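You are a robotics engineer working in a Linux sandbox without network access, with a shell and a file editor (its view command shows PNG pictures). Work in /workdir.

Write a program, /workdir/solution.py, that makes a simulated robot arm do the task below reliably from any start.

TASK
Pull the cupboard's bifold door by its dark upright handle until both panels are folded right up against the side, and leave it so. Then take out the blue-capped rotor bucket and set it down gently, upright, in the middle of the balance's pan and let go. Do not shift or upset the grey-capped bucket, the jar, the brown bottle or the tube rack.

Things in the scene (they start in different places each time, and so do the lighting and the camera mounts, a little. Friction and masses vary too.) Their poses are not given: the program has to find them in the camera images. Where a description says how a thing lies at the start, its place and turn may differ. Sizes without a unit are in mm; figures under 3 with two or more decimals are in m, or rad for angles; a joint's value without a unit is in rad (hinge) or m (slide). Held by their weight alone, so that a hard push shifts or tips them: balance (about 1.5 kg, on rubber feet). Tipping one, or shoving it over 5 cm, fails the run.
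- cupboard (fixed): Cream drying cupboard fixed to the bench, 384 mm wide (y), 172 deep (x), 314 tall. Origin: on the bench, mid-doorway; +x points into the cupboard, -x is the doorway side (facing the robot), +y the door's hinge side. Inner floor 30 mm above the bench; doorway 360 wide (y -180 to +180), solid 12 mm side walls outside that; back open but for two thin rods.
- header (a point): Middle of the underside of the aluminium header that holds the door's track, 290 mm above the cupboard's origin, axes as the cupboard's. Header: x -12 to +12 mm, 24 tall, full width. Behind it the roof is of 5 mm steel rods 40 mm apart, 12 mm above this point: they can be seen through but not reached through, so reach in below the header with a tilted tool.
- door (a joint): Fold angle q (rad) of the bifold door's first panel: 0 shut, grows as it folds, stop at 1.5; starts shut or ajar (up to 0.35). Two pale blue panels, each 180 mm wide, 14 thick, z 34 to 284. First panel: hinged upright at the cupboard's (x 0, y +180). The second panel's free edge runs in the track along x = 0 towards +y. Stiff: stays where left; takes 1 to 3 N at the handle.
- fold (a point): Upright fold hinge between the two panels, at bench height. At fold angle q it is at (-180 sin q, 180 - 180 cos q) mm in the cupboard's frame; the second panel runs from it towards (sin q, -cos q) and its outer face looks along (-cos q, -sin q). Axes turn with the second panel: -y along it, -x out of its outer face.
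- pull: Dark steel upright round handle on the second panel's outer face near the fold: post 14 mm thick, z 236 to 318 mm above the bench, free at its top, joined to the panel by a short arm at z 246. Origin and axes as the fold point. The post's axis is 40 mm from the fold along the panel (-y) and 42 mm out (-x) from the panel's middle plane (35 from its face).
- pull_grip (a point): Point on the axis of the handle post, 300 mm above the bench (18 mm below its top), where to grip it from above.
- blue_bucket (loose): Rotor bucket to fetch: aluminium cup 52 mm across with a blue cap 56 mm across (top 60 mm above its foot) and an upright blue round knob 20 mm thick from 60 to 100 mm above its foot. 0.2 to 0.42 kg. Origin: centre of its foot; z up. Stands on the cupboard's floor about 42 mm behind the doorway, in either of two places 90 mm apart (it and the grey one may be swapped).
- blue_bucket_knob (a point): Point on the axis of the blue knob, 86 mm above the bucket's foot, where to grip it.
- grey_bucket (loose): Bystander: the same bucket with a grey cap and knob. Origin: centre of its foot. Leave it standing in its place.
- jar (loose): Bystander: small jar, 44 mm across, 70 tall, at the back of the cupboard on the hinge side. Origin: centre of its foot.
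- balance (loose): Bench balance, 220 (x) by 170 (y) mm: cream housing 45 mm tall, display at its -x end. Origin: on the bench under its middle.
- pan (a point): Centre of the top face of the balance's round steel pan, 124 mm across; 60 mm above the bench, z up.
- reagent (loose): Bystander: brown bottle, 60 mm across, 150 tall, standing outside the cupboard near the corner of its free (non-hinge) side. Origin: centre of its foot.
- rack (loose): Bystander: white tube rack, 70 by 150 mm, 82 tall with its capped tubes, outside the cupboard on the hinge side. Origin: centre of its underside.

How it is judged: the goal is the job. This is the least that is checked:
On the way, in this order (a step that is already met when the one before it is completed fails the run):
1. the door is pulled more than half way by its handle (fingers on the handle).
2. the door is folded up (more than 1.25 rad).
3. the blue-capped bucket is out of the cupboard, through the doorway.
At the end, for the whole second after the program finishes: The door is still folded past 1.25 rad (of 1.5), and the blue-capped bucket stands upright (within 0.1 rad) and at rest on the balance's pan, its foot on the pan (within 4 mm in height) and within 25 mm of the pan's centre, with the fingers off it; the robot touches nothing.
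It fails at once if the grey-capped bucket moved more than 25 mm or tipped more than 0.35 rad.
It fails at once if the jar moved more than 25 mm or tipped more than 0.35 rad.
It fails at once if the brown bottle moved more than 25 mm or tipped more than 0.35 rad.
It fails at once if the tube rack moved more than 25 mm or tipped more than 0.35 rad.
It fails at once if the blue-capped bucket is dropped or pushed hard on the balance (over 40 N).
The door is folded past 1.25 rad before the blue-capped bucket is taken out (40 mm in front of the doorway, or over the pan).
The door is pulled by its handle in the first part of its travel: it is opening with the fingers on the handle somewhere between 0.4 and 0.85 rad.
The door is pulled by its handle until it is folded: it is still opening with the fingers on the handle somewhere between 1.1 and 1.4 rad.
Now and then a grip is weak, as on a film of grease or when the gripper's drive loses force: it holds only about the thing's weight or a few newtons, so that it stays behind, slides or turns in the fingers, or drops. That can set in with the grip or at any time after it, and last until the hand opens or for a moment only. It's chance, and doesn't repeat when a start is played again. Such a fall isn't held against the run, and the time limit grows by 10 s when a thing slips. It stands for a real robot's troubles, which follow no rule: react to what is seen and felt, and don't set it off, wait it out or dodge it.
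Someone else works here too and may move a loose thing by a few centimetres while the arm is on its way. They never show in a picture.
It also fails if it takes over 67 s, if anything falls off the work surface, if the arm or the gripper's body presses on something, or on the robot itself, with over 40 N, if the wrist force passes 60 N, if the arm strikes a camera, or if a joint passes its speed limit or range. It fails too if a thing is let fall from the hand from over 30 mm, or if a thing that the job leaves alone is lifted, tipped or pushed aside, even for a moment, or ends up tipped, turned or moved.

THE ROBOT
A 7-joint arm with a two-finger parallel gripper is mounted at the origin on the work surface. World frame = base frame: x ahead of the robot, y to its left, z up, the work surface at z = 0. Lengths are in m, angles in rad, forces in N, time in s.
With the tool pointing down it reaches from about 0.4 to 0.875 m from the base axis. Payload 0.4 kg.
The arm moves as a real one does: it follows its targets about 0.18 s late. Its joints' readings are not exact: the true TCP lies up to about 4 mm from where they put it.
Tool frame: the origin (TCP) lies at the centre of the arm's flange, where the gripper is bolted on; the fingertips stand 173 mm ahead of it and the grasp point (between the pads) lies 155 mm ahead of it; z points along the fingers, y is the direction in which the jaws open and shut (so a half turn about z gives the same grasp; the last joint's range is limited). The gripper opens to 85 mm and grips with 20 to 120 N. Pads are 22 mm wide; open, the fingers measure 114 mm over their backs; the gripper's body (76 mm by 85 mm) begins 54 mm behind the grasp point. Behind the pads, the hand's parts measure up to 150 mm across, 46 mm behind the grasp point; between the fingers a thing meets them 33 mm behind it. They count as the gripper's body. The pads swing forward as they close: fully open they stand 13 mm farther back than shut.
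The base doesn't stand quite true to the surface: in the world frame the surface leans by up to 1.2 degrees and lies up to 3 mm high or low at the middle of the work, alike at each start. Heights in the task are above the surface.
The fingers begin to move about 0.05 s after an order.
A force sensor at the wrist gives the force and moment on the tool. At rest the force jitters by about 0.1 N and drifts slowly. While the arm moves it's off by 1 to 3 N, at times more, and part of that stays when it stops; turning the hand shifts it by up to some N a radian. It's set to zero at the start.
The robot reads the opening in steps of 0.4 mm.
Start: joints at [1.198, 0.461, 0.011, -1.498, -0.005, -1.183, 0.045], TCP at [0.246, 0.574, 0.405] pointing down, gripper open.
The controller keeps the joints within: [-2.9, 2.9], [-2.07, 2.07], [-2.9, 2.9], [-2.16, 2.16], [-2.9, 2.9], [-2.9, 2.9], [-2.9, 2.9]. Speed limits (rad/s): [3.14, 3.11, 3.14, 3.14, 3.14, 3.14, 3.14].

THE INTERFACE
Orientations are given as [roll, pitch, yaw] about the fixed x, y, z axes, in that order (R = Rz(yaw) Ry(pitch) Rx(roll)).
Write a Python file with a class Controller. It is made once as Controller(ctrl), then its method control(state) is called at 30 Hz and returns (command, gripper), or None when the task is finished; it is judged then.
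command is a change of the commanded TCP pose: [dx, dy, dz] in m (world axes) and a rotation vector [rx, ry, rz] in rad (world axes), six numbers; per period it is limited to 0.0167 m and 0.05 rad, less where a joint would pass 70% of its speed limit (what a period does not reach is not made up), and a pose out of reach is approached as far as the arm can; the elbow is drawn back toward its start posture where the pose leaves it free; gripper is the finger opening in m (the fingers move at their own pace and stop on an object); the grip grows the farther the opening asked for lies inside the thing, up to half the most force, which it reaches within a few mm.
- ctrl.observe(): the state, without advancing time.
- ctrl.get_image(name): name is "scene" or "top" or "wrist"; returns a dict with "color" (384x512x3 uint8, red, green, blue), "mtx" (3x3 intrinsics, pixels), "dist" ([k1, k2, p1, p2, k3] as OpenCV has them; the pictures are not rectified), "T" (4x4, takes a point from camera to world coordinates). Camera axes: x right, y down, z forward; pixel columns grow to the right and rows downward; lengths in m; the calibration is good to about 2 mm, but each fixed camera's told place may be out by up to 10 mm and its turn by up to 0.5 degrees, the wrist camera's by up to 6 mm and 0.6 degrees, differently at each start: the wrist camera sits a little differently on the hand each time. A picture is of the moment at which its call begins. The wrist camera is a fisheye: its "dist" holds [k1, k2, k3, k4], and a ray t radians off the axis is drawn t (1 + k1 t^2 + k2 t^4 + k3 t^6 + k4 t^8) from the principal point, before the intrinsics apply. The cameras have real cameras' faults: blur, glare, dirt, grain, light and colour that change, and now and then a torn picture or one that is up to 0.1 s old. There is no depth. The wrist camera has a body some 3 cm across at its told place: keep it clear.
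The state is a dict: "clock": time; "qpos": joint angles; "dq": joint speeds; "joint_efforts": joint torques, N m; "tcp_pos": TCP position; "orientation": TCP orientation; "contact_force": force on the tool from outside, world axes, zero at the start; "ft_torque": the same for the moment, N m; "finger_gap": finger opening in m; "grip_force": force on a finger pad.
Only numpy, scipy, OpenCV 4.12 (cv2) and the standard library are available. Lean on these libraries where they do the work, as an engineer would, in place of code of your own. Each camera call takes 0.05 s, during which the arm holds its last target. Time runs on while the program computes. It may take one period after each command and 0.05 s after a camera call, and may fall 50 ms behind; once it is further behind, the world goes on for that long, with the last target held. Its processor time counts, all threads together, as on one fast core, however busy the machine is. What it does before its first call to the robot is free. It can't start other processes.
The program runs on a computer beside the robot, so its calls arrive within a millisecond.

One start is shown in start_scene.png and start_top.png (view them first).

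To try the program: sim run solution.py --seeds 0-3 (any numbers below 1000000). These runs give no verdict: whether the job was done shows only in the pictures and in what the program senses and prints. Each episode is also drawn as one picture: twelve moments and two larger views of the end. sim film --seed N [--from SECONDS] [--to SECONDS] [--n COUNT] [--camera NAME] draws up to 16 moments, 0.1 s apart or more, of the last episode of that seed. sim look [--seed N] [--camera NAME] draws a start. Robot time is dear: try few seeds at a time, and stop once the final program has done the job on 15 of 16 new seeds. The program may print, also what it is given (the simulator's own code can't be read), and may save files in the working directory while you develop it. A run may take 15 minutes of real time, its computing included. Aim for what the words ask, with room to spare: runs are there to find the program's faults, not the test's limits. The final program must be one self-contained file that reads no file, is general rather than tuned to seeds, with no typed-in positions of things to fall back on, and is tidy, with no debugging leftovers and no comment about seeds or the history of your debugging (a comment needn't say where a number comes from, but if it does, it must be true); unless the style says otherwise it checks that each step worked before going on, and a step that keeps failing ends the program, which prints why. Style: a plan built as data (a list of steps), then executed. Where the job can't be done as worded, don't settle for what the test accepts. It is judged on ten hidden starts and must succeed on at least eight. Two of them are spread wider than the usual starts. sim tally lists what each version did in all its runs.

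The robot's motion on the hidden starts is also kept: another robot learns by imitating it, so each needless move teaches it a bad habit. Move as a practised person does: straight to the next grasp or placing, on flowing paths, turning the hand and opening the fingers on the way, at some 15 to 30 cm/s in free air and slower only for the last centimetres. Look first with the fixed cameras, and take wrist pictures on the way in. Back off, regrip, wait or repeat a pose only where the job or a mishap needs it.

View /workdir/start_scene.png

View /workdir/start_top.png

```bash
cd /workdir; ls -la; sim --help; sim run --help; sim film --help; sim look --help; nproc; python3 -c "import cv2, scipy, numpy; print(cv2.__version__, scipy.__version__, numpy.__version__)"; python3 -c "import matplotlib"
```

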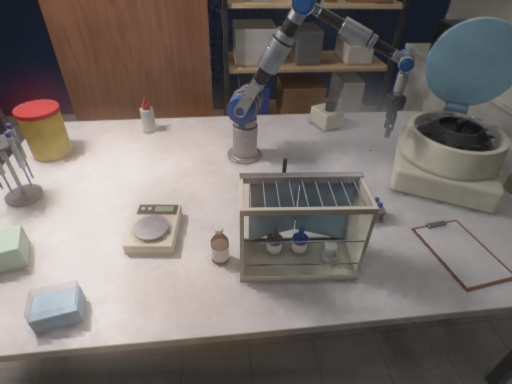

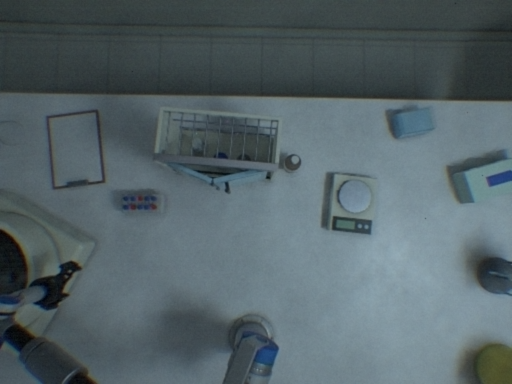

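```text
total 444
drwxr-xr-x  3 agent agent   4096 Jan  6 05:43 .
drwxr-xr-x 23 root  root    4096 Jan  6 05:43 ..
drwxr-xr-x  2 agent agent   4096 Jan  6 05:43 pics
-rw-r--r--  1 agent agent 217331 Jan  1  1970 start_scene.png
-rw-r--r--  1 agent agent 217362 Jan  1  1970 start_top.png
usage: sim [-h] {run,look,film,tally} ...

positional arguments:
  {run,look,film,tally}

options:
  -h, --help            show this help message and exit
usage: sim run [-h] [--seeds SEEDS] [--film] program

positional arguments:
  program

options:
  -h, --help     show this help message and exit
  --seeds SEEDS
  --film
usage: sim film [-h] [--seed SEED] [--from START] [--to STOP] [--n N]
                [--camera CAMERA]

options:
  -h, --help       show this help message and exit
  --seed SEED
  --from START
  --to STOP
  --n N
  --camera CAMERA
usage: sim look [-h] [--seed SEED] [--camera CAMERA]

options:
  -h, --help       show this help message and exit
  --seed SEED
  --camera CAMERA
4
4.12.0 1.16.1 2.3.5
Traceback (most recent call last):
  File "<string>", line 1, in <module>
    import matplotlib
ModuleNotFoundError: No module named 'matplotlib'
```

```bash
cd /workdir; mkdir -p data; cat > probe.py <<'E'
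import numpy as np, pickle, time, os
class Controller:
    def __init__(s, ctrl):
        s.c=ctrl
    def control(s, st):
        d={n:s.c.get_image(n) for n in ("scene","top","wrist")}
        d['st']=st
        k=len(os.listdir('/workdir/data'))
        pickle.dump(d,open('/workdir/data/p%02d.pkl'%k,'wb'))
        np.set_printoptions(precision=4,suppress=True)
        if k==0:
            print(st)
            for n in ("scene","top","wrist"): print(n,{a:b for a,b in d[n].items() if a!='color'})
        return None
E
time sim run probe.py --seeds 0-1; ls data pics; sim tally; sim look --seed 3; ls pics
```

```text
seed 0: ran (1.45 s)
  peaks (forces smoothed over 0.04 s; joint_speed as a share of its limit): {'wrist_N': 0.02, 'joint_speed': 0.0}
seed 1: ran (1.45 s)
  peaks (forces smoothed over 0.04 s; joint_speed as a share of its limit): {'wrist_N': 0.02, 'joint_speed': 0.0}
  printed:
    {'clock': 0.0, 'qpos': array([ 1.1982,  0.4612,  0.0116, -1.4991, -0.0054, -1.1828,  0.045 ]), 'dq': array([-0.0031, -0.0002,  0.0042,  0.0024,  0.0015,  0.0042,  0.0017]), 'joint_efforts': array([  0.1709, -33.9183,  -0.9552,  10.3822,  -0.4025,  -0.021 ,
             0.0077]), 'tcp_pos': array([0.246 , 0.5744, 0.4039]), 'orientation': array([-3.1415,  0.0015,  1.166 ]), 'contact_force': array([0., 0., 0.]), 'ft_torque': array([ 0.0035, -0.008 ,  0.0024]), 'grip_force': 0.0, 'finger_gap': 0.085376}
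    scene {'mtx': array([[347.368,   0.   , 255.436],
           [  0.   , 346.912, 190.284],
           [  0.   ,   0.   ,   1.   ]]), 'dist': array([-0.0513,  0.063 , -0.0003,  0.0013, -0.0217]), 'T': array([[ 0.1638,  0.6129, -0.773 ,  1.4658],
           [ 0.9864, -0.0903,  0.1375, -0.1487],
           [ 0.0145, -0.785 , -0.6194,  0.9147],
           [ 0.    ,  0.    ,  0.    ,  1.    ]])}
    top {'mtx': array([[340.704,   0.   , 255.5  ],
           [  0.   , 340.704, 191.5  ],
           [  0.   ,   0.   ,   1.   ]]), 'dist': array([-0.05,  0.06,  0.  ,  0.  ,  0.  ]), 'T': array([[-0.0199, -0.9958,  0.0892,  0.4396],
           [-0.9998,  0.0206,  0.0068,  0.0035],
           [-0.0086, -0.0891, -0.996 ,  1.344 ],
           [ 0.    ,  0.    ,  0.    ,  1.    ]])}
    wrist {'mtx': array([[335.44,   0.  , 255.5 ],
           [  0.  , 335.2 , 191.5 ],
           [  0.  ,   0.  ,   1.  ]]), 'dist': array([-0.012,  0.   ,  0.   ,  0.   ]), 'T': array([[ 0.9192, -0.3758, -0.1178,  0.2616],
           [-0.3938, -0.8775, -0.2737,  0.6498],
           [-0.0005,  0.298 , -0.9546,  0.3737],
           [ 0.    ,  0.    ,  0.    ,  1.    ]])}
2 run
data:
p00.pkl
p01.pkl

pics:
version 1, probe.py: 2 runs, on seeds 0-1; peak wrist force 0 N, highest fall 0 mm, largest shift of a thing to be left alone 0 mm
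The program as it stands hasn't run.
picture: /workdir/pics/look_1.png
look_1.png

real	0m3.952s
user	0m0.026s
sys	0m0.004s
```

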